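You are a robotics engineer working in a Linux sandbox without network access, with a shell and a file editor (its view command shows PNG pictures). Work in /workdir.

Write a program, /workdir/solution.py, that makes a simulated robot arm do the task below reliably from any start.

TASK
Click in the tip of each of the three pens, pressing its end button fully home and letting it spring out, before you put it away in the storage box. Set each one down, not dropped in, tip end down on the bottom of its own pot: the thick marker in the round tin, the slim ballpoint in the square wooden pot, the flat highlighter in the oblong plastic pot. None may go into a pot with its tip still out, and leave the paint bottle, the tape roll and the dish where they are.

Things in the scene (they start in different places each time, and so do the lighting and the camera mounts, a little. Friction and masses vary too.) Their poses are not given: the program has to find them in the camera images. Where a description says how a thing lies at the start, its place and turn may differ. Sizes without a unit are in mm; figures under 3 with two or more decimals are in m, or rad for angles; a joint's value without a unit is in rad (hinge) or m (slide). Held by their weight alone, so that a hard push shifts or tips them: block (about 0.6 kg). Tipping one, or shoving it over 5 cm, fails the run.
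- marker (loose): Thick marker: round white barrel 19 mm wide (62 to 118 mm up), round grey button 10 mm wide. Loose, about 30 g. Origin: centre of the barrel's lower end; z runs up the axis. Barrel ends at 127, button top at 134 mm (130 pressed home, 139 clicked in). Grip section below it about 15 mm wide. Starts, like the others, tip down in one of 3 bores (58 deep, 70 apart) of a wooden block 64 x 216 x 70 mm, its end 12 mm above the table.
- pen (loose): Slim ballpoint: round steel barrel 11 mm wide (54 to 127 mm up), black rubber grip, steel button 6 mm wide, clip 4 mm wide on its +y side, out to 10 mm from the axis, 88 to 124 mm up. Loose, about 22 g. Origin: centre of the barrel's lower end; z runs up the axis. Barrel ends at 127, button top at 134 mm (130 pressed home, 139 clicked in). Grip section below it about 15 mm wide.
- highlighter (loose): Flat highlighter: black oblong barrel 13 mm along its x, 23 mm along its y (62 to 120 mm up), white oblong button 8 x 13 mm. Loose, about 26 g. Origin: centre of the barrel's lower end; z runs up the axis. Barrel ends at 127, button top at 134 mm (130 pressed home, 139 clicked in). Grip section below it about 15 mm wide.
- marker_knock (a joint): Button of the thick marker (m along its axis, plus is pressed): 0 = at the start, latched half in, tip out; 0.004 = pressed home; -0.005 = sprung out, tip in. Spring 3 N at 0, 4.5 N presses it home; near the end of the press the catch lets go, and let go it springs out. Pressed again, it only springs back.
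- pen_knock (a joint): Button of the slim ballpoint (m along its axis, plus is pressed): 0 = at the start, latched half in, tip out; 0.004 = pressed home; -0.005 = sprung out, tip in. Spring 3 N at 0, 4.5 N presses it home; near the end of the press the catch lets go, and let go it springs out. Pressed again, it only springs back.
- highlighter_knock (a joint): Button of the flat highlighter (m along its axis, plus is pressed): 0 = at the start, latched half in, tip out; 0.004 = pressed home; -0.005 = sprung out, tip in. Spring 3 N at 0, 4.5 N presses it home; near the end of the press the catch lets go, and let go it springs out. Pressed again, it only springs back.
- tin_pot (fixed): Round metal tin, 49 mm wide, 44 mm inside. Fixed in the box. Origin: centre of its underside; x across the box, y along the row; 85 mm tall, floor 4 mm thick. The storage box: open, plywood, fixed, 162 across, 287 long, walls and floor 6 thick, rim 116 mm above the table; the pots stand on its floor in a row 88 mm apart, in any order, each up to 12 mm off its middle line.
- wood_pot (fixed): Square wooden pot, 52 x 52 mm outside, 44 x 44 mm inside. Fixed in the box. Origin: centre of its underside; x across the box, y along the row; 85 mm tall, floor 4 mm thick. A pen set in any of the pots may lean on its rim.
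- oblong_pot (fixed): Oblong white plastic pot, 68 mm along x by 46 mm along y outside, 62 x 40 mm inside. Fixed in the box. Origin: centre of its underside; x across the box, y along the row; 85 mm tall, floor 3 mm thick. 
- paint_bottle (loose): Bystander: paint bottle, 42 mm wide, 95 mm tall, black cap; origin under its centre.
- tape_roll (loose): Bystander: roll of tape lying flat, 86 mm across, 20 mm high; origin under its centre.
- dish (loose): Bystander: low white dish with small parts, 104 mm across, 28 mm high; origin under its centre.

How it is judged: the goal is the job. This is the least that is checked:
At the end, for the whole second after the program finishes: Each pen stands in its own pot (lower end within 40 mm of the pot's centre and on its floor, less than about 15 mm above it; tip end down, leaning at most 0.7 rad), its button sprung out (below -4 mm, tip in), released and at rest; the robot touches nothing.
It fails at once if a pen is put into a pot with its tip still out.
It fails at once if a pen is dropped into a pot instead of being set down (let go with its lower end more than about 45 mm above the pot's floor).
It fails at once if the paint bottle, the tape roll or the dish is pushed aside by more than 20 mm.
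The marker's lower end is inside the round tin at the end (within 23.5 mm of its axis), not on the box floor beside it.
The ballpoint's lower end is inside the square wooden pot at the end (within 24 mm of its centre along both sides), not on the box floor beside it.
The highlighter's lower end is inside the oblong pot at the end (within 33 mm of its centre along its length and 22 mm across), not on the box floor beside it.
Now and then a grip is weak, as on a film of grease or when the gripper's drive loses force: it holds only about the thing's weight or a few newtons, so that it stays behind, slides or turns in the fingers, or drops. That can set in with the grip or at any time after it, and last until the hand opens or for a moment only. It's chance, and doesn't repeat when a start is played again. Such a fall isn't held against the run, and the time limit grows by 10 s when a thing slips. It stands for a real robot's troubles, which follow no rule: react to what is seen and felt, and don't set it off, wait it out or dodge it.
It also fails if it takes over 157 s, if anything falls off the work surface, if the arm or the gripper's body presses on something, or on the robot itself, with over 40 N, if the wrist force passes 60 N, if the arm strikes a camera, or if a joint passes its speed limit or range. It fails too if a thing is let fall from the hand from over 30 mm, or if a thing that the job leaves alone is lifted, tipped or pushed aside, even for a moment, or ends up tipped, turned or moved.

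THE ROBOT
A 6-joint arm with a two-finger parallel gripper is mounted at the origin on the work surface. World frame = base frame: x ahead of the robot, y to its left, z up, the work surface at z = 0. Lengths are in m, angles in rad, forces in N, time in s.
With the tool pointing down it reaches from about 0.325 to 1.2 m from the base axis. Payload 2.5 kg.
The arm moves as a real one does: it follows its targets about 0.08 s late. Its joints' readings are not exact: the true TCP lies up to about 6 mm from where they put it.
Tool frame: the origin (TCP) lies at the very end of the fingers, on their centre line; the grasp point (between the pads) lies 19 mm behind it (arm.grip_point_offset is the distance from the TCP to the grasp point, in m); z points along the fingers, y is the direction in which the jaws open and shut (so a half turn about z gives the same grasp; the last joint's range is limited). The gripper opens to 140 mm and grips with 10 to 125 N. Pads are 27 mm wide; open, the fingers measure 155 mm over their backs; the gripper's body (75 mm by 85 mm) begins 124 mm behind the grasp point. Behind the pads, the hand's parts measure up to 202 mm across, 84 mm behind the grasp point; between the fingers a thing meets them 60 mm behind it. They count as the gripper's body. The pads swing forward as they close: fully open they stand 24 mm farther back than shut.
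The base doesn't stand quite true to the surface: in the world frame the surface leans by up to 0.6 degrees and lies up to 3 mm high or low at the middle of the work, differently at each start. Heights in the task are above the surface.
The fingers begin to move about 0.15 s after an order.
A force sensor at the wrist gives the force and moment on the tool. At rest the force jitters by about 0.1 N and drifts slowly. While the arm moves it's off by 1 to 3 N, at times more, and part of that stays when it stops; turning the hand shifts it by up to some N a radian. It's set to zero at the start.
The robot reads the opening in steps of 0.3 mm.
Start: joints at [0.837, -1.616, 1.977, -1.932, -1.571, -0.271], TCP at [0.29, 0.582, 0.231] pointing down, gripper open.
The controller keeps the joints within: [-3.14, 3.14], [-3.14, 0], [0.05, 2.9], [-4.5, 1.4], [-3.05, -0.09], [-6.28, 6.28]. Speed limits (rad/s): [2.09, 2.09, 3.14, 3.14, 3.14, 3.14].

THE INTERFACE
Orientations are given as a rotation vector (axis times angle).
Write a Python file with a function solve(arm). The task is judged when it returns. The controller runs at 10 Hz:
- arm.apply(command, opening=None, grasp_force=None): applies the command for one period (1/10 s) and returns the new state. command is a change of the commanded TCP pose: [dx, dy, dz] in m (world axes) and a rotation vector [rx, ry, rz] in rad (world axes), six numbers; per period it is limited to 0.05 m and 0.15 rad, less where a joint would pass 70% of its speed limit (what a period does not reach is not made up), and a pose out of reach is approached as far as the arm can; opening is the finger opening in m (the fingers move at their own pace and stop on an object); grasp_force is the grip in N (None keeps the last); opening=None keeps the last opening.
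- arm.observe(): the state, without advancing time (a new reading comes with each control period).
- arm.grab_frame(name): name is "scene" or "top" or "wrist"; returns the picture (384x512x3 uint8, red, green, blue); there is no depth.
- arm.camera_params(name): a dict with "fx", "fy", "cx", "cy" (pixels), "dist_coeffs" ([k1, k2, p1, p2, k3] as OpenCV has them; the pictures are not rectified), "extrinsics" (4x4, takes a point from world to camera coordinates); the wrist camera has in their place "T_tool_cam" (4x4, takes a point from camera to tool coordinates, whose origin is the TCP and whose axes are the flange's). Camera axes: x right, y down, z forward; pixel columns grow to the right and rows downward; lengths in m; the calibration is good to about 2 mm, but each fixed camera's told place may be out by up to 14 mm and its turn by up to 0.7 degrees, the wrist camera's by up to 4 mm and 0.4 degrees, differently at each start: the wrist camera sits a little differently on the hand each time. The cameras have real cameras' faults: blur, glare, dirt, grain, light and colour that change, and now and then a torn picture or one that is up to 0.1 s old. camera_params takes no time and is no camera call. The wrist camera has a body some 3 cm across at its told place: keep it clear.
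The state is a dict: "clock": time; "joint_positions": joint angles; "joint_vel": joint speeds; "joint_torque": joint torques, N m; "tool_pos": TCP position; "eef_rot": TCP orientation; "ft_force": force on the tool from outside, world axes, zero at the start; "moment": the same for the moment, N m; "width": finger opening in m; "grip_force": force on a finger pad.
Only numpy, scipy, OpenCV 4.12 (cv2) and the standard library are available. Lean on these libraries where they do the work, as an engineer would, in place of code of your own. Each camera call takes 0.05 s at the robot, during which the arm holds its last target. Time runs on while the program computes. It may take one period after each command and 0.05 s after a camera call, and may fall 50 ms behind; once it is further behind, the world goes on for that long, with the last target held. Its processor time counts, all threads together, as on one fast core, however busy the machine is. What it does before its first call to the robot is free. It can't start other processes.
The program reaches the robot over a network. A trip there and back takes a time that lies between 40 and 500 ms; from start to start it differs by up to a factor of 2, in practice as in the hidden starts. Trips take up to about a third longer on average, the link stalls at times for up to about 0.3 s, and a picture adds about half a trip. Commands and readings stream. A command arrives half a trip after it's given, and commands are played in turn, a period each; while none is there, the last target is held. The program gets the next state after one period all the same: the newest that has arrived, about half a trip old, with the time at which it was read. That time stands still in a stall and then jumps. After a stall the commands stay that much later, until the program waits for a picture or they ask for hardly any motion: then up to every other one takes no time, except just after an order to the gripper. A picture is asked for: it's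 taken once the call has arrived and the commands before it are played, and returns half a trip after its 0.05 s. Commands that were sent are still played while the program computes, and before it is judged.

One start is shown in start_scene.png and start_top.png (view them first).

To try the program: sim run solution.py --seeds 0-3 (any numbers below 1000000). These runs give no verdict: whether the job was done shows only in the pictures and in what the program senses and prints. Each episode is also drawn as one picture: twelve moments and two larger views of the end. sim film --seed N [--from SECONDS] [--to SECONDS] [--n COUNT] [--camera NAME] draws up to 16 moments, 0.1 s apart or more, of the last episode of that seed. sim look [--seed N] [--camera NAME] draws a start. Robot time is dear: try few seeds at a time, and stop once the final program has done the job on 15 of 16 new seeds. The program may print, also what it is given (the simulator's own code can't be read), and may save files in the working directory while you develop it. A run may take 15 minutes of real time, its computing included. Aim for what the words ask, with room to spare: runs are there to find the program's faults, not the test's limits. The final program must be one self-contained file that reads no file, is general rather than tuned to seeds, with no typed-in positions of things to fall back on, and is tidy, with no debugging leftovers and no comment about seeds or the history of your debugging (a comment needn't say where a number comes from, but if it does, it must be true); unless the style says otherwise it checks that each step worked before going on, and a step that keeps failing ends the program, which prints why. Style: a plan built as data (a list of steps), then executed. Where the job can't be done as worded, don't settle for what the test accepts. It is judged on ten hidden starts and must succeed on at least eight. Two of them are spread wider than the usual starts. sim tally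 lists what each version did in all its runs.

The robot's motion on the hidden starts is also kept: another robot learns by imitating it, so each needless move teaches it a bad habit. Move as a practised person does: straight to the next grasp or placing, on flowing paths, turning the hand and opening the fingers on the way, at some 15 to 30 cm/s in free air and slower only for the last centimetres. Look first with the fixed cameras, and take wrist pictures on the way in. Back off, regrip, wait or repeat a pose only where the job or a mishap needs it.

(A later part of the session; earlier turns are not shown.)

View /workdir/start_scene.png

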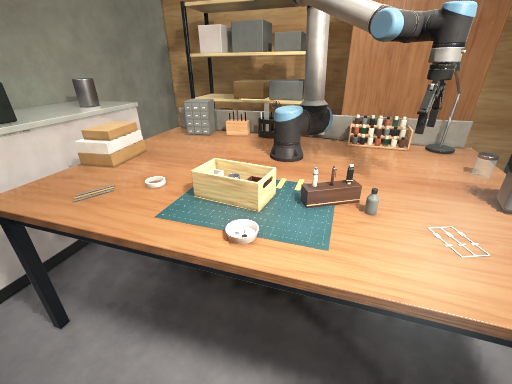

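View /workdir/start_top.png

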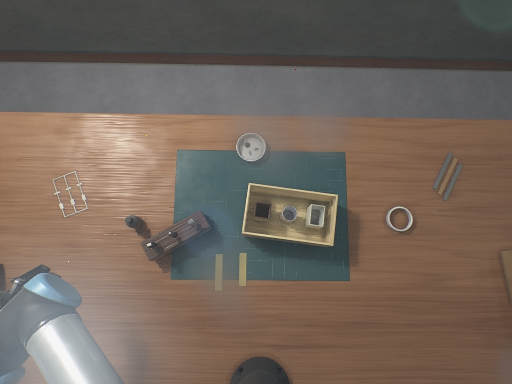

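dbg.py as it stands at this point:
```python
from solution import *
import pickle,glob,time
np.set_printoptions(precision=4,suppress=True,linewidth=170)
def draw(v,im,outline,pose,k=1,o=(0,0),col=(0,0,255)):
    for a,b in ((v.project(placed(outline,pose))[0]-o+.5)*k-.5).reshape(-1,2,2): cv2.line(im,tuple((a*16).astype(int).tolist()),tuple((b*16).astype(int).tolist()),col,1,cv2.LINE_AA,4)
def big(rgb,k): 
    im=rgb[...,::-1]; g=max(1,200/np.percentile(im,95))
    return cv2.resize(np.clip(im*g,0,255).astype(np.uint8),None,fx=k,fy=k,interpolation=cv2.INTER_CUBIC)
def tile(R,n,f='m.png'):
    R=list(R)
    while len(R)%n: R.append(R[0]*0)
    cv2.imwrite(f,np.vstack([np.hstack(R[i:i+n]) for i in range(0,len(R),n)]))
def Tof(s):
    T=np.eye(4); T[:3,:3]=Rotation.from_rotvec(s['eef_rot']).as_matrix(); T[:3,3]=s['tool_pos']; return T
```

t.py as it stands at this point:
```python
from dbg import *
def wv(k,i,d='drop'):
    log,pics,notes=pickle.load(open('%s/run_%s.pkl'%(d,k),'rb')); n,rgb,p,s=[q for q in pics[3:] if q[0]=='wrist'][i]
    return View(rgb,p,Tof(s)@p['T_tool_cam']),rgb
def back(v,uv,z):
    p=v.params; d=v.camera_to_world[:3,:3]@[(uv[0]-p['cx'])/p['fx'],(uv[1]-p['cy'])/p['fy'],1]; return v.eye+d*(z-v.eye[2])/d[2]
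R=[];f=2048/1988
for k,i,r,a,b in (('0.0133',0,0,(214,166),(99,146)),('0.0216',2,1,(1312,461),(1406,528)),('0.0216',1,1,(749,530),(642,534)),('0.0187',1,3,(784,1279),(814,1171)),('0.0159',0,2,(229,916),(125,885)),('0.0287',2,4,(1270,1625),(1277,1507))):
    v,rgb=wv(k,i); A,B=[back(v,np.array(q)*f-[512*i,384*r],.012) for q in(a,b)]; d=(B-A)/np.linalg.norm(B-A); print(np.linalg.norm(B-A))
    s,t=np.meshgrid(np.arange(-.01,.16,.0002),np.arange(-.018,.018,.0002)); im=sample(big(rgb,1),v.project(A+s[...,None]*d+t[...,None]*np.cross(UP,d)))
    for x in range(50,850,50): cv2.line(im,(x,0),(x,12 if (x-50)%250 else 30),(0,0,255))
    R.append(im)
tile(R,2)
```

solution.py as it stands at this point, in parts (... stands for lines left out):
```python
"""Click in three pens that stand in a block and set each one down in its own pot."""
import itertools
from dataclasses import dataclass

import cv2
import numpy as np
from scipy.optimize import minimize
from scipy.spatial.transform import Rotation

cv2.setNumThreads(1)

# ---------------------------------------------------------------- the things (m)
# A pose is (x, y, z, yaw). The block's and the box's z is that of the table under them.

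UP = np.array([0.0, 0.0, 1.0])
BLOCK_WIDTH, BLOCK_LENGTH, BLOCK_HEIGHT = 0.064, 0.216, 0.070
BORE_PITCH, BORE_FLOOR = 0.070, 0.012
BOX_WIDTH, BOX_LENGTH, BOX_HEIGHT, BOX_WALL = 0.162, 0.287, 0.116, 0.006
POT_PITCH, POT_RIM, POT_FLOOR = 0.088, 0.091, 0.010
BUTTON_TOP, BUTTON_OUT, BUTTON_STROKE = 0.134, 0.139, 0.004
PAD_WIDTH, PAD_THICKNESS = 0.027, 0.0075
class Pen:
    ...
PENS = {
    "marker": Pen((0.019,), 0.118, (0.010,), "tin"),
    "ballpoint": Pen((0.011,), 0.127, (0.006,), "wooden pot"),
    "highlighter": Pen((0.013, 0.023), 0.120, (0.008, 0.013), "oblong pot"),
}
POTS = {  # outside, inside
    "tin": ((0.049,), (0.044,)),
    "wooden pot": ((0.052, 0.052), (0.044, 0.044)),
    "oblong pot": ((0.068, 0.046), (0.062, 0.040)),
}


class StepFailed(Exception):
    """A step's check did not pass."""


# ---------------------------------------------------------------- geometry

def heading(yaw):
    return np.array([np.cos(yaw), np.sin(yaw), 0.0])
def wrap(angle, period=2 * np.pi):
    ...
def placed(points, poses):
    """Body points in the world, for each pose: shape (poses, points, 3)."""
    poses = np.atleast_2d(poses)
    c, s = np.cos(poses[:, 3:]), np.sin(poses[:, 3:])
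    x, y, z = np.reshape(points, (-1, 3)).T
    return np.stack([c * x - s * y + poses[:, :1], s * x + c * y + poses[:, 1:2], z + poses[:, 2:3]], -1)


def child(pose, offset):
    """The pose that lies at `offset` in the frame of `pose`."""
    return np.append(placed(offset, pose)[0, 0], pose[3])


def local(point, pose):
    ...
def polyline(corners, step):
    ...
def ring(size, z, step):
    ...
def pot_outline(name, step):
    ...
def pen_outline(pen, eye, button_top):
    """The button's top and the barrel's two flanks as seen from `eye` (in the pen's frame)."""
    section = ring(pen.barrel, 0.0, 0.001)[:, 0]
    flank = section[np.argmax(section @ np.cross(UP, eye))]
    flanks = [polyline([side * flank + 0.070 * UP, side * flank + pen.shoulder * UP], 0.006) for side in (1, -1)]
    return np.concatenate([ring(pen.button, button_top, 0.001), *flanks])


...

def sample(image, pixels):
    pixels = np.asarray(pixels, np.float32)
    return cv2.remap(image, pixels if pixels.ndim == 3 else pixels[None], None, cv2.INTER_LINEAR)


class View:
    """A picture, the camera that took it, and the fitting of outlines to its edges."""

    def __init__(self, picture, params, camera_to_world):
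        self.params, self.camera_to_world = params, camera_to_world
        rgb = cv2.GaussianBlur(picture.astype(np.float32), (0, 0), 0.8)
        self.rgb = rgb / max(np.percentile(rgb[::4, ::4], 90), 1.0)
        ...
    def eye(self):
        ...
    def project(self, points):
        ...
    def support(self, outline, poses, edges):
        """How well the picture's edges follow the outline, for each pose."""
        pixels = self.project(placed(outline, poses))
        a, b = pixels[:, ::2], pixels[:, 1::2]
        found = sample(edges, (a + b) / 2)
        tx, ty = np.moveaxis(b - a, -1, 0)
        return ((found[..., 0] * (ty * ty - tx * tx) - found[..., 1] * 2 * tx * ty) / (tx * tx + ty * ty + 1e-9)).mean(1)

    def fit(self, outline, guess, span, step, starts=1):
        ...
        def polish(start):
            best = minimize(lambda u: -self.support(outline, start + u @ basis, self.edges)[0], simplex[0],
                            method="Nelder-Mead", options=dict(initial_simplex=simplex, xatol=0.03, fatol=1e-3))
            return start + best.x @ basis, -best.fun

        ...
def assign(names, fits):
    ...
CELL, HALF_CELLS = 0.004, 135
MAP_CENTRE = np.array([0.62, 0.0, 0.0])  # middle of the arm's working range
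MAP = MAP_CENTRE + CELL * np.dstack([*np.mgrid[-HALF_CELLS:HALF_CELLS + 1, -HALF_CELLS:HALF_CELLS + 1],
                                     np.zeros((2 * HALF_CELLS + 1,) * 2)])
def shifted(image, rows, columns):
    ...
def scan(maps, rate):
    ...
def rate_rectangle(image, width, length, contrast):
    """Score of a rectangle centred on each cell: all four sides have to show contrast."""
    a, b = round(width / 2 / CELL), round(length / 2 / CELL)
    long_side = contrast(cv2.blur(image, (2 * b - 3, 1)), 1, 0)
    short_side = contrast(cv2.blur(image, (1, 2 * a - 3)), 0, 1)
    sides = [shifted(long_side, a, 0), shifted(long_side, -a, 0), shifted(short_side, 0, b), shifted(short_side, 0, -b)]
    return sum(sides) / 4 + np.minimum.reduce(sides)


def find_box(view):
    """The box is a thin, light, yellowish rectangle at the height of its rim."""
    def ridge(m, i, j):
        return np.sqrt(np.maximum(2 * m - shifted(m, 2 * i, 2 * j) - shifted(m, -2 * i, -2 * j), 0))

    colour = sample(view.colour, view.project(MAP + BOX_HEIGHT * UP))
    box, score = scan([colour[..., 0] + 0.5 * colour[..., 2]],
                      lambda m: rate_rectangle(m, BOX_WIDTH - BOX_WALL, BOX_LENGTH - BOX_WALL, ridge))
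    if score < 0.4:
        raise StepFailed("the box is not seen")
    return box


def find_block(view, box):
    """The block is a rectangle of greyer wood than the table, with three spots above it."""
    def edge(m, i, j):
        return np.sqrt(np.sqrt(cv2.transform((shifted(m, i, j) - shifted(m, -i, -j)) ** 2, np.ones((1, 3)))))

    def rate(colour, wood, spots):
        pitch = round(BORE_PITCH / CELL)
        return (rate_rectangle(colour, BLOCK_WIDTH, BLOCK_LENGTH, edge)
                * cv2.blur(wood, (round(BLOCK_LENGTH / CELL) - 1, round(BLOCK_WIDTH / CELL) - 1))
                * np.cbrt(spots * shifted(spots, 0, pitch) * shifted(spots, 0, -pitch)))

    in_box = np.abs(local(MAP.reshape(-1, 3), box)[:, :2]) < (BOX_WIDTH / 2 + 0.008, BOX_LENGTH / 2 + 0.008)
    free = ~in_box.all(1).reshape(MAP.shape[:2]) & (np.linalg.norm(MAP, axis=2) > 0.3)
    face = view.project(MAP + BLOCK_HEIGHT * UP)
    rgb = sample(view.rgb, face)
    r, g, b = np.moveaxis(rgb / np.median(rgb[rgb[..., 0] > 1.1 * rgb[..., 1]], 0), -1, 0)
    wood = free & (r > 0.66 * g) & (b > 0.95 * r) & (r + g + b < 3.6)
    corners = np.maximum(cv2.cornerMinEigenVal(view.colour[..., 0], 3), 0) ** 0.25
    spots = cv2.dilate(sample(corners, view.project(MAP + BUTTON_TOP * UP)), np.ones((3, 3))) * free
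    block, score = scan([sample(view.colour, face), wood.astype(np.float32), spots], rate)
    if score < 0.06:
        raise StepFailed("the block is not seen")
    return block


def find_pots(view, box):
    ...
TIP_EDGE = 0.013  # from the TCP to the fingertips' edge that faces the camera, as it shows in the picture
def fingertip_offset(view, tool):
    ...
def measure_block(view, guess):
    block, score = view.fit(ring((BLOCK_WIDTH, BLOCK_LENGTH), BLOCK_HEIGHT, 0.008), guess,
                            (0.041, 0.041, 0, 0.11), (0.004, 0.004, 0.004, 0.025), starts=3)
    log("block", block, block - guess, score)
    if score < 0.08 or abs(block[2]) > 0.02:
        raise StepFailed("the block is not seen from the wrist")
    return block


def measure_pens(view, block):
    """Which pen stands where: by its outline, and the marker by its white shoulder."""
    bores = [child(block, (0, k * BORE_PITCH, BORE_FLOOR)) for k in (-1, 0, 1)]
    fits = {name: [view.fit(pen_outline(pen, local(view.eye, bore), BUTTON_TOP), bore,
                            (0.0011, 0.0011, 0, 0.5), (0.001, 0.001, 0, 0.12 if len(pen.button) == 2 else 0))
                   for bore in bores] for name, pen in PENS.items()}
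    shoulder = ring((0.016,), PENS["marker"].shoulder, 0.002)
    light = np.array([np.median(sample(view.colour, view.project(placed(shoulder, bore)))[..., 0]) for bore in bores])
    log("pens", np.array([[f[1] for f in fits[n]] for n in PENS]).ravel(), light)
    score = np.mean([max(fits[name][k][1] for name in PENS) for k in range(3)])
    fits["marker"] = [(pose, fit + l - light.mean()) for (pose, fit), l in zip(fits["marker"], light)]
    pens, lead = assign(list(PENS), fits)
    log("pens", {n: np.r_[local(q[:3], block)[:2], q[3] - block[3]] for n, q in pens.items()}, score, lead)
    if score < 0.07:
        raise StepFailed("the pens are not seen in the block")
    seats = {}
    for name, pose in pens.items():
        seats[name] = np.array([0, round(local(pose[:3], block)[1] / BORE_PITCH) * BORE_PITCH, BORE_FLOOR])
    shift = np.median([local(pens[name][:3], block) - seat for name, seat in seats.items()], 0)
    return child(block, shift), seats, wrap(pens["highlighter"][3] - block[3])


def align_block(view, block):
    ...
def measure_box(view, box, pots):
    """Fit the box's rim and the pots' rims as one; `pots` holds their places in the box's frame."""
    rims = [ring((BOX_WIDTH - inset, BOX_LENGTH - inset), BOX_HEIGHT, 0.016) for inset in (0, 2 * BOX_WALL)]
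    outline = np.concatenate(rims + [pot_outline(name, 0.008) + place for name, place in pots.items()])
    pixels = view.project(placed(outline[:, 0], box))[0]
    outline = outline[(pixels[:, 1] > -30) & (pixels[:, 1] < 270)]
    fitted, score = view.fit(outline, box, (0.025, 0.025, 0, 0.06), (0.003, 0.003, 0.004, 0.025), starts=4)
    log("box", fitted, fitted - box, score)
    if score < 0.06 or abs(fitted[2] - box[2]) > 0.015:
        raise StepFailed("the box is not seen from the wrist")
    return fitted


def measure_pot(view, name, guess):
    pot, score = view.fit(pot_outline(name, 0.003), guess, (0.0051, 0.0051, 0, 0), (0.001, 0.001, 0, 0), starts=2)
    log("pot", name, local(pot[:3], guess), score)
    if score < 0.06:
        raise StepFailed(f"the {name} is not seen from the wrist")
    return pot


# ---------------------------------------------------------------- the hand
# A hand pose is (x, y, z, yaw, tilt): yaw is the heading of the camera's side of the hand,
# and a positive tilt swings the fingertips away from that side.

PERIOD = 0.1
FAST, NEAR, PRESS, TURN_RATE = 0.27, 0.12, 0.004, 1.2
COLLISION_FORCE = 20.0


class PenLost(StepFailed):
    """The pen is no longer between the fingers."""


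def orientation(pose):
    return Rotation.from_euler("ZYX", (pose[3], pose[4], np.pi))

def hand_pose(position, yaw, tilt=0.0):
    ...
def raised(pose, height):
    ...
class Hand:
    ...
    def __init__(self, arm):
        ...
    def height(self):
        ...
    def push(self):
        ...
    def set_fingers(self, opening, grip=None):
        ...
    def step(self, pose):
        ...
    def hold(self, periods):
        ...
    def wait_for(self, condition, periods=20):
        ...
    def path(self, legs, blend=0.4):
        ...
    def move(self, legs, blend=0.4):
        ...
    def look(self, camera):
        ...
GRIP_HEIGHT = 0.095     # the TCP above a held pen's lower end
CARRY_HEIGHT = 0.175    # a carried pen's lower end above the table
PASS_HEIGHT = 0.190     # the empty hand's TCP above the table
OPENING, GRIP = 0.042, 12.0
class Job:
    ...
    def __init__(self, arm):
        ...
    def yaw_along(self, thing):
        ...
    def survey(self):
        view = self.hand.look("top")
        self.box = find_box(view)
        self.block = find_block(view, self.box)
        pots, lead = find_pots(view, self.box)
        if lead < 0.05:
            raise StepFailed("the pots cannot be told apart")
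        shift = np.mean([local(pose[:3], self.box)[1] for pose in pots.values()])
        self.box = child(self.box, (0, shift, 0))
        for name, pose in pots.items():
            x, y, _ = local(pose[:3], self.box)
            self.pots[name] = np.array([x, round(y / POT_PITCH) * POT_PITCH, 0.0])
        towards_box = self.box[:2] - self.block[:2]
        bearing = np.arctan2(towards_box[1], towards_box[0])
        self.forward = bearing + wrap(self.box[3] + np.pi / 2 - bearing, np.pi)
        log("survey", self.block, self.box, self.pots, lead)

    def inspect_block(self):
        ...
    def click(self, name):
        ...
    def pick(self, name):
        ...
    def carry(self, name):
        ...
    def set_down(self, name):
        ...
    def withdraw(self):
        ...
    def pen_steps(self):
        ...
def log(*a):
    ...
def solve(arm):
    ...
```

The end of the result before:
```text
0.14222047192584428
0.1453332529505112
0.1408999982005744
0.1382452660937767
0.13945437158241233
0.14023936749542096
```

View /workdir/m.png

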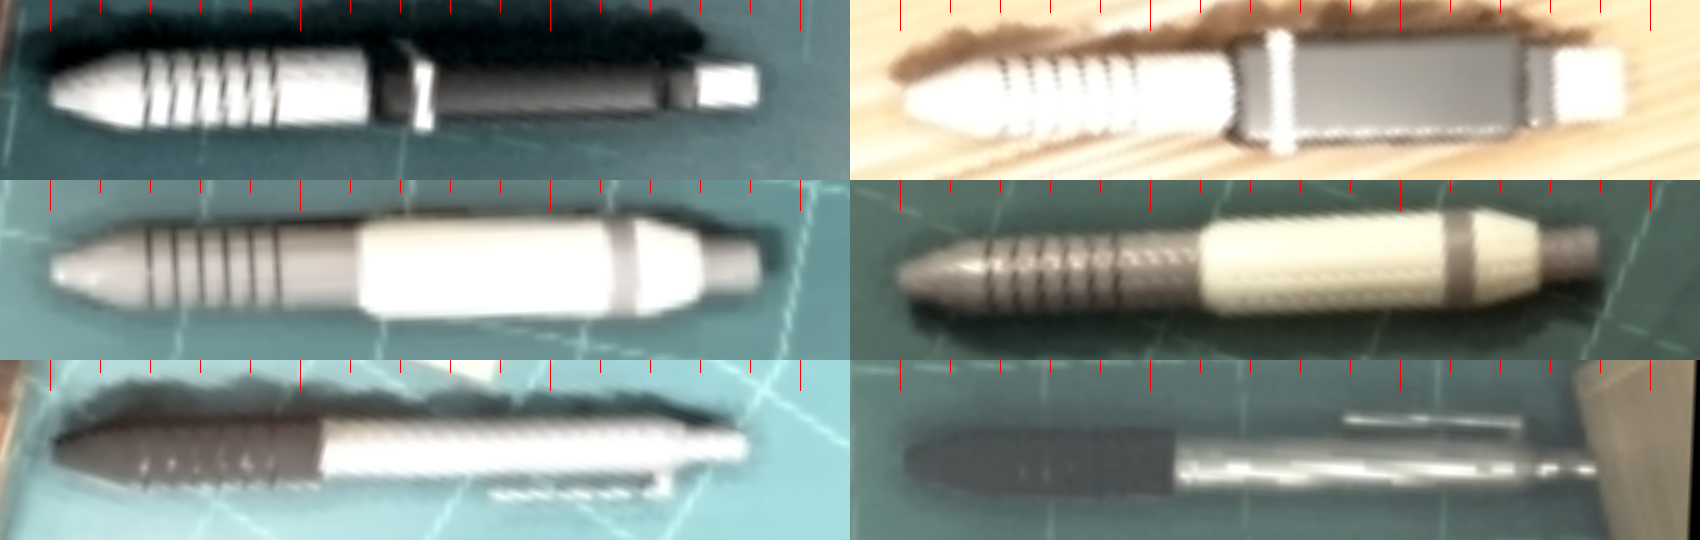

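```bash
cd /workdir; cat > t.py <<'E'
from dbg import *
ST={'marker':.062,'ballpoint':.054,'highlighter':.062}
def held(name):
    pen=PENS[name]
    def arc(size,z,near):
        r=ring(size,z,.001); return r[r[:,:,1].mean(1)*near>.25*size[-1]]
    return np.concatenate([ring(pen.button,BUTTON_OUT,.001),arc((.015,),.016,1),arc(pen.barrel if name!='ballpoint' else (.015,),ST[name],1)])
R=[]
for f in ['d/run_%s.pkl'%k for k in '0.0583 0.0282 0.0243 0.0317 0.0268 0.0056 0.0212 0.0048 0.0216'.split()]:
    log,pics,notes=pickle.load(open(f,'rb')); tip=[n for n in notes if n[2][0]=='tip'][0][2][1]
    ck=[n[2][2] for n in notes if n[2][0]=='click']; names=[n[2][1] for n in notes if n[2][0] in('pick','push')]
    for name,(n,rgb,p,s) in zip(names,pics[3:6] if ck else pics[2:5]):
        T=np.diag([1,-1,-1,1.])@p['T_tool_cam']; T[:3,3]-=tip; T[2,3]+=ck[0] if ck else 0; v=View(rgb,p,T)
        o=held(name); g=np.array([0,0,-.095-.018,-np.pi/2])
        q,sc=v.fit(o,g,(.0021,.0006,.0241,0),(.001,.0005,.001,0),starts=3)
        print(name,((q[:3]+[0,0,.095 if f[6:12] not in('0.0056','0.0212') else .092])*1e3).round(1),round(sc,3))
        im=big(rgb,3); draw(v,im,o,q,3); R.append(im[480:840,700:900])
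tile(R,9)
E
python3 t.py
```

View /workdir/m.png

```text
ballpoint [ 0.1 -0.3 -5.5] 0.118
marker [-2.3 -0.5 -5.9] 0.155
highlighter [ 1.9 -0.3 -6.7] 0.137
marker [ 0.1 -0.3 -2.6] 0.15
ballpoint [ -6.6  -1.  -17.1] 0.171
highlighter [-2.  -0.1 -5.6] 0.125
ballpoint [ 1.5 -0.2 -0.1] 0.142
marker [-1.4 -0.4 -6.5] 0.236
highlighter [-1.9 -0.6 -5.9] 0.172
highlighter [ -6.2  -0.6 -26.6] 0.111
ballpoint [-2.3  0.3 -5.4] 0.115
marker [-1.7  0.4 -4.3] 0.166
highlighter [ -5.2  -0.6 -26. ] 0.148
marker [ 0.6  0.1 -0.3] 0.157
ballpoint [ -5.2  -0.3 -12.1] 0.099
ballpoint [ -5.8  -0.6 -14.5] 0.255
highlighter [ 2.2 -0.4 -6. ] 0.141
marker [-4.1 -0.3 -6. ] 0.186
ballpoint [ -4.9  -0.7 -14.7] 0.205
marker [-0.8 -0.3 -2.5] 0.123
highlighter [6.5 0.4 4. ] 0.148
highlighter [ 2.   0.2 -5.6] 0.097
ballpoint [3.9 1.2 4.7] 0.122
marker [ -7.9  -1.3 -45.7] 0.185
marker [ -4.4   0.1 -36.4] 0.09
highlighter [ -5.9  -0.1 -46.8] 0.101
ballpoint [ -3.6   0.1 -33.1] 0.069
```

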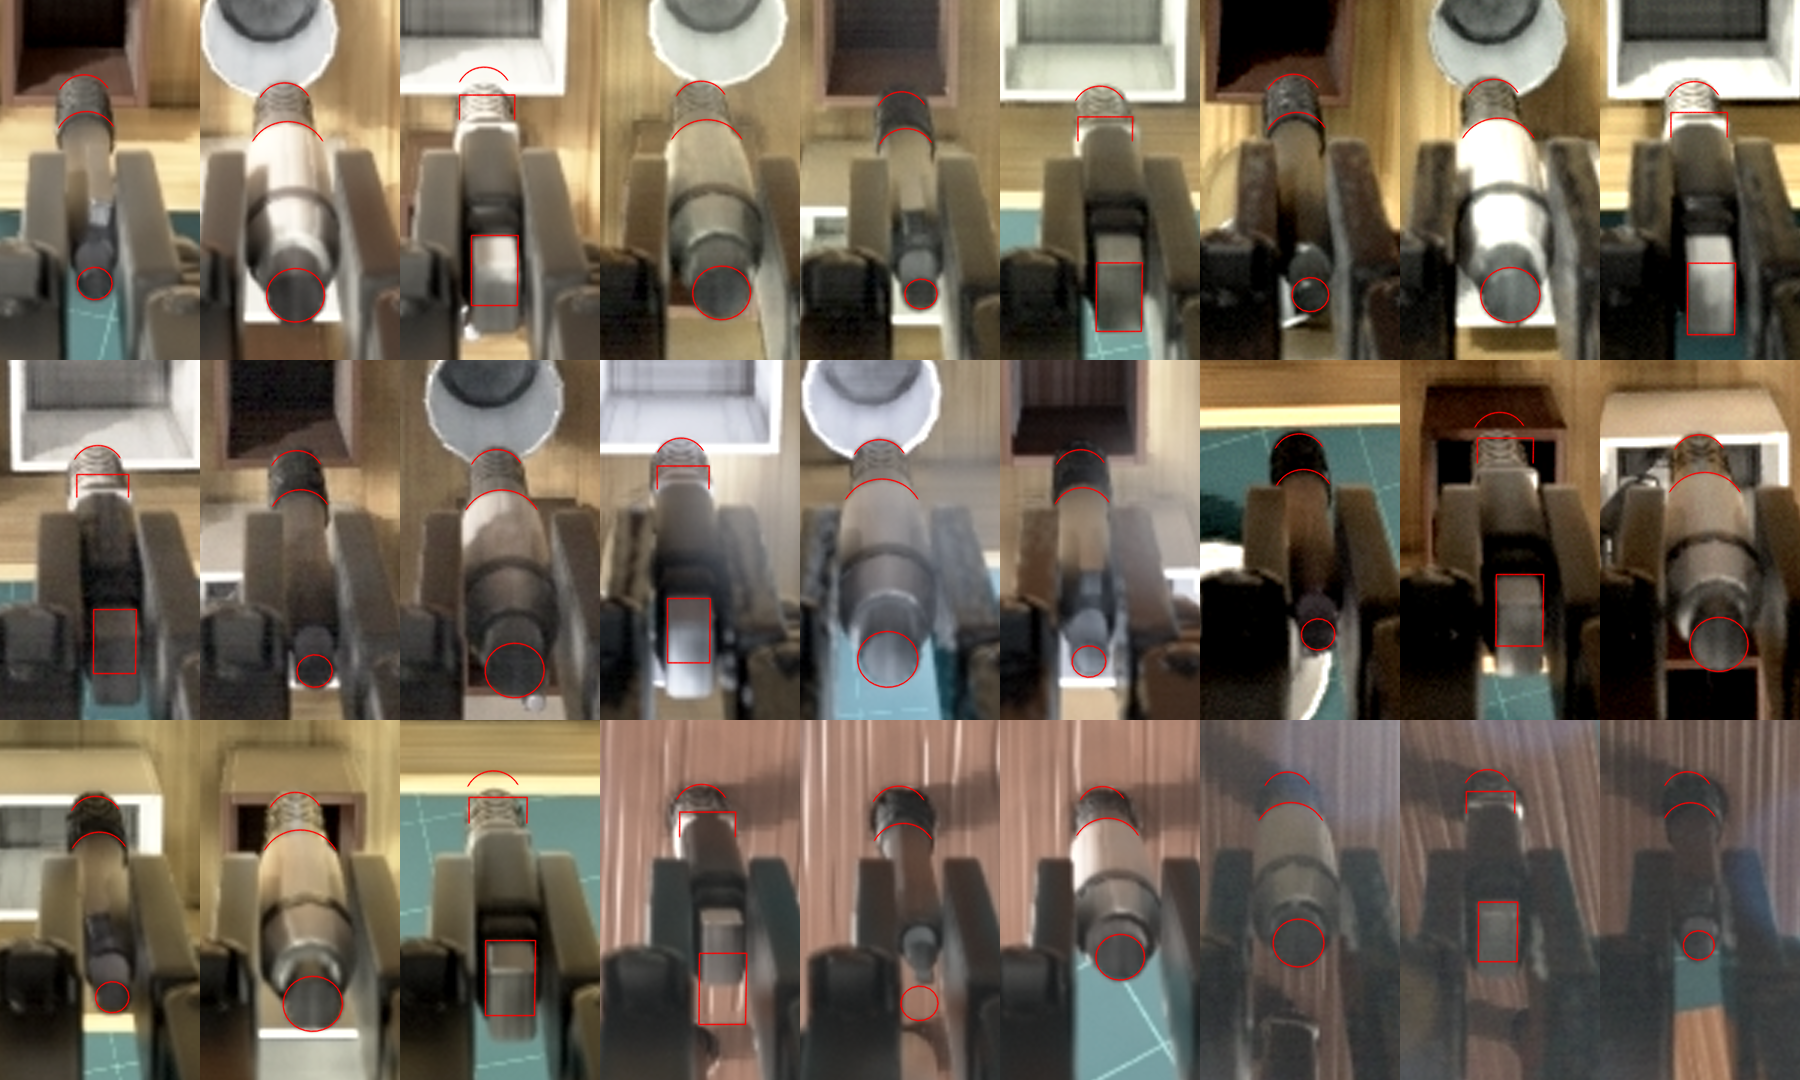

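```bash
cd /workdir; cat > solution.py <<'E'
"""Click in three pens that stand in a block and set each one down in its own pot.

The top camera finds the block and the box, the wrist camera measures them on the way in,
and all heights that matter are felt. The plan is a list of steps; each step checks its own result.
"""
import itertools
from collections import Counter
from dataclasses import dataclass

import cv2
import numpy as np
from scipy.optimize import minimize
from scipy.spatial.transform import Rotation

cv2.setNumThreads(1)

# ---------------------------------------------------------------- the things (m)
# A pose is (x, y, z, yaw). The block's and the box's z is that of the table under them.
# A size is (diameter,) or (along x, along y).

UP = np.array([0.0, 0.0, 1.0])
BLOCK_WIDTH, BLOCK_LENGTH, BLOCK_HEIGHT = 0.064, 0.216, 0.070
BORE_PITCH, BORE_FLOOR = 0.070, 0.012
BOX_WIDTH, BOX_LENGTH, BOX_HEIGHT, BOX_WALL = 0.162, 0.287, 0.116, 0.006
POT_PITCH, POT_RIM, POT_FLOOR = 0.088, 0.091, 0.010
BUTTON_TOP, BUTTON_OUT, BUTTON_STROKE = 0.134, 0.139, 0.004
BARREL_END, GRIP_SECTION, CONE_LENGTH, CONE_END = 0.127, 0.015, 0.016, 0.005
PAD_WIDTH, PAD_THICKNESS = 0.027, 0.0075


@dataclass(frozen=True)
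class Kind:
    name: str
    barrel: tuple
    waist: float     # where the barrel begins, above the grip section
    shoulder: float  # where it starts to narrow
    button: tuple
    tone: int        # +1 if the barrel is lighter than the grip section, -1 if darker
    pot: str


MARKER = Kind("marker", (0.019,), 0.062, 0.118, (0.010,), +1, "round tin")
BALLPOINT = Kind("ballpoint", (0.011,), 0.054, 0.127, (0.006,), +1, "wooden pot")
HIGHLIGHTER = Kind("highlighter", (0.013, 0.023), 0.062, 0.120, (0.008, 0.013), -1, "oblong pot")
KINDS = (MARKER, BALLPOINT, HIGHLIGHTER)
POTS = {  # outside and inside sizes
    "round tin": ((0.049,), (0.044,)),
    "wooden pot": ((0.052, 0.052), (0.044, 0.044)),
    "oblong pot": ((0.068, 0.046), (0.062, 0.040)),
}


class StepFailed(Exception):
    """A step's check did not pass."""


class PenLost(StepFailed):
    """The pen is no longer between the fingers."""


# ---------------------------------------------------------------- geometry

def heading(yaw):
    return np.array([np.cos(yaw), np.sin(yaw), 0.0])


def wrap(angle, period=2 * np.pi):
    return (angle + period / 2) % period - period / 2


def apart(a, b):
    """Distance as seen from above."""
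    return np.linalg.norm(a[:2] - b[:2])


def placed(points, poses):
    """Body points in the world, for each pose: shape (poses, points, 3)."""
    poses = np.atleast_2d(poses)
    c, s = np.cos(poses[:, 3:]), np.sin(poses[:, 3:])
    x, y, z = np.reshape(points, (-1, 3)).T
    return np.stack([c * x - s * y + poses[:, :1], s * x + c * y + poses[:, 1:2], z + poses[:, 2:3]], -1)


def child(pose, offset):
    """The pose that lies at `offset` in the frame of `pose`."""
    return np.append(placed(offset, pose)[0, 0], pose[3])


def local(points, pose):
    return (points - pose[:3]) @ Rotation.from_rotvec(pose[3] * UP).as_matrix()


def inside(points, pose, size, margin):
    """Which points lie within `margin` of an upright cuboid that stands at `pose`."""
    x, y, z = np.moveaxis(local(points, pose), -1, 0)
    return (np.abs(x) < size[0] / 2 + margin) & (np.abs(y) < size[1] / 2 + margin) & (z < size[2] + margin)


def polyline(corners, step):
    """An outline: segments of about `step`, shape (segments, 2, 3)."""
    runs = [np.linspace(a, b, max(1, round(np.linalg.norm(np.subtract(b, a)) / step)) + 1)
            for a, b in zip(corners[:-1], corners[1:])]
    return np.concatenate([np.stack([run[:-1], run[1:]], 1) for run in runs])


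def ring(size, z, step):
    """Outline of a level circle or rectangle."""
    if len(size) == 1:
        turns = np.linspace(0, 2 * np.pi, round(np.pi * size[0] / step) + 1)
        return polyline([heading(a) * size[0] / 2 + z * UP for a in turns], np.inf)
    signs = ((1, 1), (-1, 1), (-1, -1), (1, -1), (1, 1))
    return polyline([(sx * size[0] / 2, sy * size[1] / 2, z) for sx, sy in signs], step)


def pot_outline(name, step):
    return np.concatenate([ring(size, POT_RIM, step) for size in POTS[name]])


def standing_outline(kind, eye, button_top):
    """The button's top and the barrel's two flanks as seen from `eye` (in the pen's frame)."""
    section = ring(kind.barrel, 0.0, 0.001)[:, 0]
    flank = section[np.argmax(section @ np.cross(UP, eye))]
    flanks = [polyline([side * flank + 0.070 * UP, side * flank + kind.shoulder * UP], 0.006) for side in (1, -1)]
    return np.concatenate([ring(kind.button, button_top, 0.001), *flanks])


def lying_outline(kind, face):
    """A pen seen from above, its lower end at the origin, its button along +y; `face` indexes its sizes."""
    barrel, button = kind.barrel[face] / 2, kind.button[face] / 2
    profile = [(CONE_END / 2, 0.0), (GRIP_SECTION / 2, CONE_LENGTH), (GRIP_SECTION / 2, kind.waist), (0.0, kind.waist),
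               None, (barrel, kind.waist), (barrel, kind.shoulder),
               None, (button, BARREL_END), (button, BUTTON_OUT), (0.0, BUTTON_OUT)]
    return np.concatenate([polyline([(side * a[0], a[1], 0), (side * b[0], b[1], 0)], 0.003 if a[0] == b[0] else 0.0015)
                           for a, b in zip(profile, profile[1:]) if a and b for side in (1, -1)])


# ---------------------------------------------------------------- pictures

def sample(image, pixels):
    pixels = np.asarray(pixels, np.float32)
    return cv2.remap(image, pixels if pixels.ndim == 3 else pixels[None], None, cv2.INTER_LINEAR)


class View:
    """A picture, the camera that took it, and the fitting of outlines to its edges."""

    def __init__(self, picture, params, camera_to_world):
        self.params, self.camera_to_world = params, camera_to_world
        rgb = cv2.GaussianBlur(picture.astype(np.float32), (0, 0), 0.8)
        self.rgb = rgb / max(np.percentile(rgb[::4, ::4], 90), 1.0)
        opponent = np.array([[0.33, 0.33, 0.33], [0.8, -0.8, 0.0], [0.4, 0.4, -0.8]])
        self.colour = cv2.transform(np.sqrt(self.rgb + 0.02), opponent)  # light, red, yellow
        gx, gy = (cv2.Sobel(self.colour, cv2.CV_32F, *order, scale=1 / 8) for order in ((1, 0), (0, 1)))
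        xx, yy, xy = (cv2.transform(product, np.ones((1, 3))) for product in (gx * gx, gy * gy, gx * gy))
        # Edge direction as a doubled angle, so that an edge counts whichever side is the lighter.
        self.edges = np.dstack([xx - yy, 2 * xy]) / ((xx + yy + 1e-4) ** 0.75)[..., None]
        self.soft_edges = cv2.GaussianBlur(self.edges, (0, 0), 1.5)

    @property
    def eye(self):
        return self.camera_to_world[:3, 3]

    def project(self, points):
        p = self.params
        seen = (points - self.eye) @ self.camera_to_world[:3, :3]
        xy = seen[..., :2] / seen[..., 2:]
        r2 = xy[..., :1] ** 2 + xy[..., 1:] ** 2
        k1, k2, _, _, k3 = p["dist_coeffs"]
        return xy * (1 + r2 * (k1 + r2 * (k2 + r2 * k3))) * (p["fx"], p["fy"]) + (p["cx"], p["cy"])

    def lightness(self, points, pose):
        return np.median(sample(self.colour, self.project(placed(points, pose)))[..., 0])

    def support(self, outline, poses, edges):
        """How well the picture's edges follow the outline, for each pose."""
        pixels = self.project(placed(outline, poses))
        a, b = pixels[:, ::2], pixels[:, 1::2]
        found = sample(edges, (a + b) / 2)
        tx, ty = np.moveaxis(b - a, -1, 0)
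        along = found[..., 0] * (ty * ty - tx * tx) - found[..., 1] * 2 * tx * ty
        return (along / (tx * tx + ty * ty + 1e-9)).mean(1)

    def fit(self, outline, guess, steps, counts, starts=1):
        """Search `counts` steps either way, then polish. Returns (pose, support); a zero step fixes a coordinate."""
        axes = [np.arange(-count, count + 1) * step for step, count in zip(steps, counts)]
        grid = guess + np.stack(np.meshgrid(*axes), -1).reshape(-1, 4)
        basis = np.diag(steps)[np.nonzero(steps)]
        simplex = np.vstack([np.zeros(len(basis)), 0.5 * np.eye(len(basis))])

        def polish(start):
            best = minimize(lambda u: -self.support(outline, start + u @ basis, self.edges)[0], simplex[0],
                            method="Nelder-Mead", options=dict(initial_simplex=simplex, xatol=0.03, fatol=1e-3))
            return start + best.x @ basis, -best.fun

        ranking = np.argsort(-self.support(outline, grid, self.soft_edges))
        return best_of(map(polish, grid[ranking[:starts]]))


def best_of(scored):
    return max(scored, key=lambda entry: entry[-1])


def assign(fits):
    """Give each key its own slot; fits[key][slot] is (pose, score). Returns the poses and the lead over the runner-up."""
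    ranked = sorted(((sum(fits[key][slot][1] for key, slot in zip(fits, slots)), slots)
                     for slots in itertools.permutations(range(len(fits)))), reverse=True)
    return {key: fits[key][slot][0] for key, slot in zip(fits, ranked[0][1])}, ranked[0][0] - ranked[1][0]


class Grid:
    """A square of the table as a map, rows along x and columns along y, in which shapes are sought at every turn."""
    HALF = 135

    def __init__(self, centre, cell):
        self.centre, self.cell = centre, cell
        x, y = cell * np.mgrid[-self.HALF:self.HALF + 1, -self.HALF:self.HALF + 1]
        self.points = centre + np.dstack([x, y, np.zeros_like(x)])

    def cells(self, length):
        return round(length / self.cell)

    def at(self, image, x, y):
        """The map's values at the offset (x, y) from each cell."""
        return np.roll(image, (-self.cells(x), -self.cells(y)), (0, 1))

    def mean(self, image, x, y):
        """The map's mean over a rectangle x by y around each cell."""
        return cv2.blur(image, (self.cells(y) | 1, self.cells(x) | 1))

    def edge(self, colour, x, y):
        """Colour contrast between the offsets (x, y) and (-x, -y), flattened so that no one edge dominates."""
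        return np.sqrt(np.sqrt(cv2.transform((self.at(colour, x, y) - self.at(colour, -x, -y)) ** 2, np.ones((1, 3)))))

    def ridge(self, light, x, y):
        return np.sqrt(np.maximum(2 * light - self.at(light, 2 * x, 2 * y) - self.at(light, -2 * x, -2 * y), 0))

    def rectangle(self, image, width, length, contrast):
        """Score of a rectangle centred on each cell: all four sides have to show contrast."""
        long_side = contrast(self.mean(image, 0, length - 3 * self.cell), self.cell, 0)
        short_side = contrast(self.mean(image, width - 3 * self.cell, 0), 0, self.cell)
        return all_of([self.at(long_side, sign * width / 2, 0) for sign in (1, -1)]
                      + [self.at(short_side, 0, sign * length / 2) for sign in (1, -1)])

    def scan(self, maps, rate, sweep):
        """Turn the maps through `sweep` degrees; for each turn, the pose that `rate` likes best and its score."""
        found = []
        for degrees in range(-sweep // 2, sweep // 2, 3):
            turn = cv2.getRotationMatrix2D((self.HALF, self.HALF), degrees, 1)
            turned = [cv2.warpAffine(m, turn, m.shape[:2], flags=cv2.INTER_LINEAR | cv2.WARP_INVERSE_MAP,
                                     borderMode=cv2.BORDER_REPLICATE) for m in maps]
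            _, score, _, cell = cv2.minMaxLoc(rate(*turned))
            y, x = (turn @ (*cell, 1) - self.HALF) * self.cell
            found.append((np.append(self.centre + (x, y, 0), np.radians(degrees)), score))
        return found


def all_of(scores):
    return sum(scores) / len(scores) + np.minimum.reduce(scores)


# ---------------------------------------------------------------- the top camera's survey

WORK_AREA = Grid(np.array([0.62, 0.0, 0.0]), 0.004)
BOX_SIZE, BLOCK_SIZE = (BOX_WIDTH, BOX_LENGTH, BOX_HEIGHT), (BLOCK_WIDTH, BLOCK_LENGTH, BLOCK_HEIGHT)


def find_box(view):
    """The box is a thin, light, yellowish rectangle at the height of its rim."""
    grid = WORK_AREA
    colour = sample(view.colour, view.project(grid.points + BOX_HEIGHT * UP))
    box, score = best_of(grid.scan(
        [colour[..., 0] + 0.5 * colour[..., 2]],
        lambda light: grid.rectangle(light, BOX_WIDTH - BOX_WALL, BOX_LENGTH - BOX_WALL, grid.ridge), 180))
    if score < 0.35:
        raise StepFailed("the box is not seen")
    return box


def find_block(view, box):
    """The block is a rectangle of greyer wood than the table, with three spots above it."""
    grid = WORK_AREA

    def rate(colour, wood, spots):
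        return (grid.rectangle(colour, BLOCK_WIDTH, BLOCK_LENGTH, grid.edge)
                * grid.mean(wood, BLOCK_WIDTH - grid.cell, BLOCK_LENGTH - grid.cell)
                * np.cbrt(spots * grid.at(spots, 0, BORE_PITCH) * grid.at(spots, 0, -BORE_PITCH)))

    free = ~inside(grid.points, box, BOX_SIZE, 0.008) & (np.linalg.norm(grid.points, axis=2) > 0.3)
    face = view.project(grid.points + BLOCK_HEIGHT * UP)
    rgb = sample(view.rgb, face)
    reddish = rgb[..., 0] - rgb[..., 1]
    r, g, b = np.moveaxis(rgb / np.median(rgb[reddish >= np.median(reddish)], 0), -1, 0)
    wood = free & (r > 0.66 * g) & (b > 0.95 * r) & (r + g + b < 3.6)
    corners = np.maximum(cv2.cornerMinEigenVal(view.colour[..., 0], 3), 0) ** 0.25
    spots = cv2.dilate(sample(corners, view.project(grid.points + BUTTON_TOP * UP)), np.ones((3, 3))) * free
    block, score = best_of(grid.scan([sample(view.colour, face), wood.astype(np.float32), spots], rate, 180))
    if score < 0.05:
        raise StepFailed("the block is not seen")
    return block


def find_pots(view, box):
    """Each pot's place in the box's frame: told by the shape of the rim, the wooden one also by being dark."""
    slots = [child(box, (0, k * POT_PITCH, 0)) for k in (-1, 0, 1)]
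    light = np.array([view.lightness(ring((0.03,), POT_RIM, 0.003), slot) for slot in slots])
    fits = {name: [view.fit(pot_outline(name, 0.004), slot, (0.002, 0.002, 0, 0), (8, 3, 0, 0)) for slot in slots]
            for name in POTS}
    fits["wooden pot"] = [(pose, score - extra) for (pose, score), extra in zip(fits["wooden pot"], light - light.mean())]
    pots, lead = assign(fits)
    if lead < 0.04:
        raise StepFailed("the pots cannot be told apart")
    places = {name: local(pose[:3], box) for name, pose in pots.items()}
    return {name: np.array([x, round(y / POT_PITCH) * POT_PITCH, 0.0]) for name, (x, y, _) in places.items()}


def find_clutter(view):
    """Points of the table near which something stands out from its surroundings."""
    light = sample(view.colour, view.project(WORK_AREA.points))[..., 0]
    light = np.clip(light * 200, 0, 255).astype(np.uint8)
    return WORK_AREA.points[cv2.absdiff(cv2.medianBlur(light, 3), cv2.medianBlur(light, 31)) > 35]


# ---------------------------------------------------------------- the wrist camera's measurements

TIP_EDGE = 0.013   # from the TCP to the fingertips' edge that faces the camera
FINGER_ROW = 205   # the fingers show below this row of the picture


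def fingertip_offset(view, tool):
    """Where the shut fingertips show, less where the camera's told place puts them; zero if they are not made out."""
    corners = [(TIP_EDGE, side * PAD_THICKNESS, z) for side, z in ((1, 0.025), (1, 0), (-1, 0), (-1, 0.025))]
    outline = np.concatenate([polyline(corners[:2], 0.002), polyline(corners[1:3], 0.0006), polyline(corners[2:], 0.002)])
    seen, score = view.fit(outline, tool, (0.001, 0.001, 0, 0), (6, 6, 0, 0), starts=3)
    log("tip", local(seen[:3], tool), score)
    return seen[:3] - tool[:3] if score > 0.07 else np.zeros(3)


def measure_block(view, guess):
    block, score = view.fit(ring(BLOCK_SIZE[:2], BLOCK_HEIGHT, 0.008), guess,
                            (0.004, 0.004, 0.004, 0.025), (10, 10, 0, 5), starts=3)
    log("block", block, block - guess, score)
    if score < 0.07 or abs(block[2]) > 0.02:
        raise StepFailed("the block is not seen from the wrist")
    return block


def fit_standing(view, kind, seat, button_top):
    turn, count = (0.12, 5) if len(kind.button) == 2 else (0, 0)
    return view.fit(standing_outline(kind, local(view.eye, seat), button_top), seat,
                    (0.001, 0.001, 0, turn), (1, 1, 0, count))


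def measure_pens(view, block):
    """Each pen's pose in the block: told by its outline, the marker also by its white shoulder."""
    seats = [child(block, (0, k * BORE_PITCH, BORE_FLOOR)) for k in (-1, 0, 1)]
    fits = {kind: [fit_standing(view, kind, seat, BUTTON_TOP) for seat in seats] for kind in KINDS}
    if np.mean([max(fits[kind][k][1] for kind in KINDS) for k in range(3)]) < 0.07:
        raise StepFailed("the pens are not seen in the block")
    light = np.array([view.lightness(ring((0.016,), MARKER.shoulder, 0.002), seat) for seat in seats])
    fits[MARKER] = [(pose, score + extra) for (pose, score), extra in zip(fits[MARKER], light - light.mean())]
    log("pens", assign(fits)[1])
    return assign(fits)[0]


def align_block(view, block):
    """Correct the block's sideways place from a picture taken along its row."""
    sides = np.concatenate([polyline([(x, -0.1, BLOCK_HEIGHT), (x, 0.1, BLOCK_HEIGHT)], 0.004)
                            for x in (-BLOCK_WIDTH / 2, BLOCK_WIDTH / 2)])
    rows = view.project(placed(sides[:, 0], block))[0, :, 1]
    fitted, score = view.fit(sides[(rows > 0) & (rows < FINGER_ROW)], block, (0.001, 0.001, 0, 0), (4, 4, 0, 0), starts=2)
    shift = local(fitted[:3], block)[0]
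    log("align", shift, score)
    return child(block, (shift, 0, 0)) if score > 0.08 and abs(shift) < 0.005 else block


def measure_box(view, box, pots, reach):
    """Fit the box's rim and the pots' rims as one, within `reach` of the guess."""
    rims = [ring((BOX_WIDTH - inset, BOX_LENGTH - inset), BOX_HEIGHT, 0.016) for inset in (0, 2 * BOX_WALL)]
    outline = np.concatenate(rims + [pot_outline(name, 0.008) + place for name, place in pots.items()])
    rows = view.project(placed(outline[:, 0], box))[0, :, 1]
    count = round(reach / 0.003)
    fitted, score = view.fit(outline[(rows > -30) & (rows < FINGER_ROW + 60)], box,
                             (0.003, 0.003, 0.004, 0.025), (count, count, 0, 2), starts=4)
    log("box", fitted, fitted - box, score)
    if score < 0.06 or abs(fitted[2] - box[2]) > 0.015:
        raise StepFailed("the box is not seen from the wrist")
    return fitted


def measure_pot(view, name, guess):
    pot, score = view.fit(pot_outline(name, 0.003), guess, (0.001, 0.001, 0, 0), (6, 6, 0, 0), starts=2)
    log("pot", name, local(pot[:3], guess), score)
    if score < 0.06:
        raise StepFailed(f"the {name} is not seen from the wrist")
    return pot


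def find_lying(view, kind, centre, solids):
    """A pen lying on the table around `centre`: (pose of its lower end, its width as it lies), or None."""
    grid = Grid(centre, 0.002)
    pixels = view.project(grid.points)
    free = (pixels > 0).all(2) & (pixels < (view.rgb.shape[1] - 1, FINGER_ROW)).all(2)
    for pose, size in solids:
        free &= ~inside(grid.points, pose, size, 0.0)

    def rate(colour, free):
        """Centred on the waist: flanks on both sides of it, and the change of tone across it."""
        flank = grid.edge(grid.mean(colour, 0, 0.036), grid.cell, 0)
        flanks = [grid.at(flank, side * GRIP_SECTION / 2, -0.022) for side in (1, -1)]
        flanks += [np.maximum.reduce([grid.at(flank, side * w / 2, 0.030) for w in kind.barrel]) for side in (1, -1)]
        light = grid.mean(colour[..., 0], 0.006, 0.020)
        tone = np.sqrt(np.maximum(kind.tone * (grid.at(light, 0, 0.022) - grid.at(light, 0, -0.012)), 0))
        return all_of(flanks) * tone * grid.at(free, 0, -0.04) * grid.at(free, 0, 0.05)

    candidates = sorted(grid.scan([sample(view.colour, pixels), free.astype(np.float32)], rate, 360), key=lambda c: -c[1])
    fits = []
    for waist, _ in candidates[:6]:
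        for face, width in enumerate(kind.barrel):
            pose, score = view.fit(lying_outline(kind, face), child(waist, (0, -kind.waist, 0)),
                                   (0.002, 0.002, 0, 0.025), (2, 2, 0, 2))
            fits.append((pose, width, score))
    pose, width, score = best_of(fits)
    log("lying", kind.name, pose, width, score, candidates[0][1])
    return (pose, width) if score > 0.09 else None


def log(*a):
    pass


E
cat > t.py <<'E'
from dbg import *
import solution
solution.log=lambda *a: print(*a)
R=[]; K={k.name:k for k in KINDS}
for k in '0.0133 0.0216 0.0159 0.0187 0.0287'.split():
    log,pics,notes=pickle.load(open('drop/run_%s.pkl'%k,'rb'))
    tip=[n for n in notes if n[2][0]=='tip'][0][2][1]; blk=[n for n in notes if n[2][0]=='block'][0][2][1]; sv=notes[0][2]; box=sv[2]+np.r_[(blk-sv[1])[:3],0]
    for d,(n,rgb,p,s) in zip([n[2] for n in notes if n[2][0]=='drop'],[q for q in pics[3:] if q[0]=='wrist']):
        v=View(rgb,p,Tof(s)@p['T_tool_cam']); im=big(rgb,1); t=time.process_time()
        c=np.r_[(s['tool_pos']+.07*Tof(s)[:3,0])[:2],blk[2]+.008]
        r=find_lying(v,K[d[1]],c,[(box,BOX_SIZE),(blk,BLOCK_SIZE)])
        if r: draw(v,im,lying_outline(K[d[1]],K[d[1]].barrel.index(r[1])),r[0])
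        R.append(im[:280])
tile(R,3); print(time.process_time()-t)
E
python3 t.py
```

View /workdir/m.png

```text
lying highlighter [ 0.6116  0.116   0.0092 -1.7127] 0.023 0.27582995921313386 0.8341349959373474
lying ballpoint [ 0.6824 -0.0792  0.0092 -0.4082] 0.011 0.06121343199565791 0.5101402401924133
lying marker [0.544  0.0112 0.0092 1.1472] 0.019 0.27716591203537133 0.7619927525520325
lying ballpoint [ 0.2626  0.121   0.0202 -1.5455] 0.011 0.047776424472718744 0.46089595556259155
lying marker [0.5155 0.015  0.0202 1.6098] 0.019 0.09873329015104754 0.35592252016067505
lying highlighter [ 0.7355 -0.4845  0.0202  2.7461] 0.023 0.0050511820718632285 0.45976951718330383
lying ballpoint [ 0.5308  0.0416  0.0108 -2.166 ] 0.011 0.22197906618551258 0.46276432275772095
lying highlighter [ 0.6488 -0.0855  0.0108 -1.4793] 0.023 0.05704074963202241 0.5183231830596924
lying marker [ 0.6024 -0.0131  0.0108  1.5873] 0.019 0.0898041073929099 0.628535807132721
lying highlighter [ 0.6487 -0.3832  0.0125  0.1812] 0.013 0.04674889913492501 0.4691142141819
lying marker [ 0.6252 -0.1351  0.0125 -0.4795] 0.019 0.2554151963671648 0.6254696249961853
lying ballpoint [ 0.7747 -0.4461  0.0125  0.2192] 0.011 0.025604552543808605 0.6936473846435547
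lying highlighter [0.4269 0.0651 0.011  1.6268] 0.023 0.07210031383861581 0.3692981004714966
lying marker [ 0.8436 -0.0621  0.011  -2.7398] 0.019 0.007852465783815172 0.45529985427856445
lying ballpoint [0.8892 0.0713 0.011  1.982 ] 0.011 0.021464355082208494 0.35406941175460815
0.4355514559999998
```

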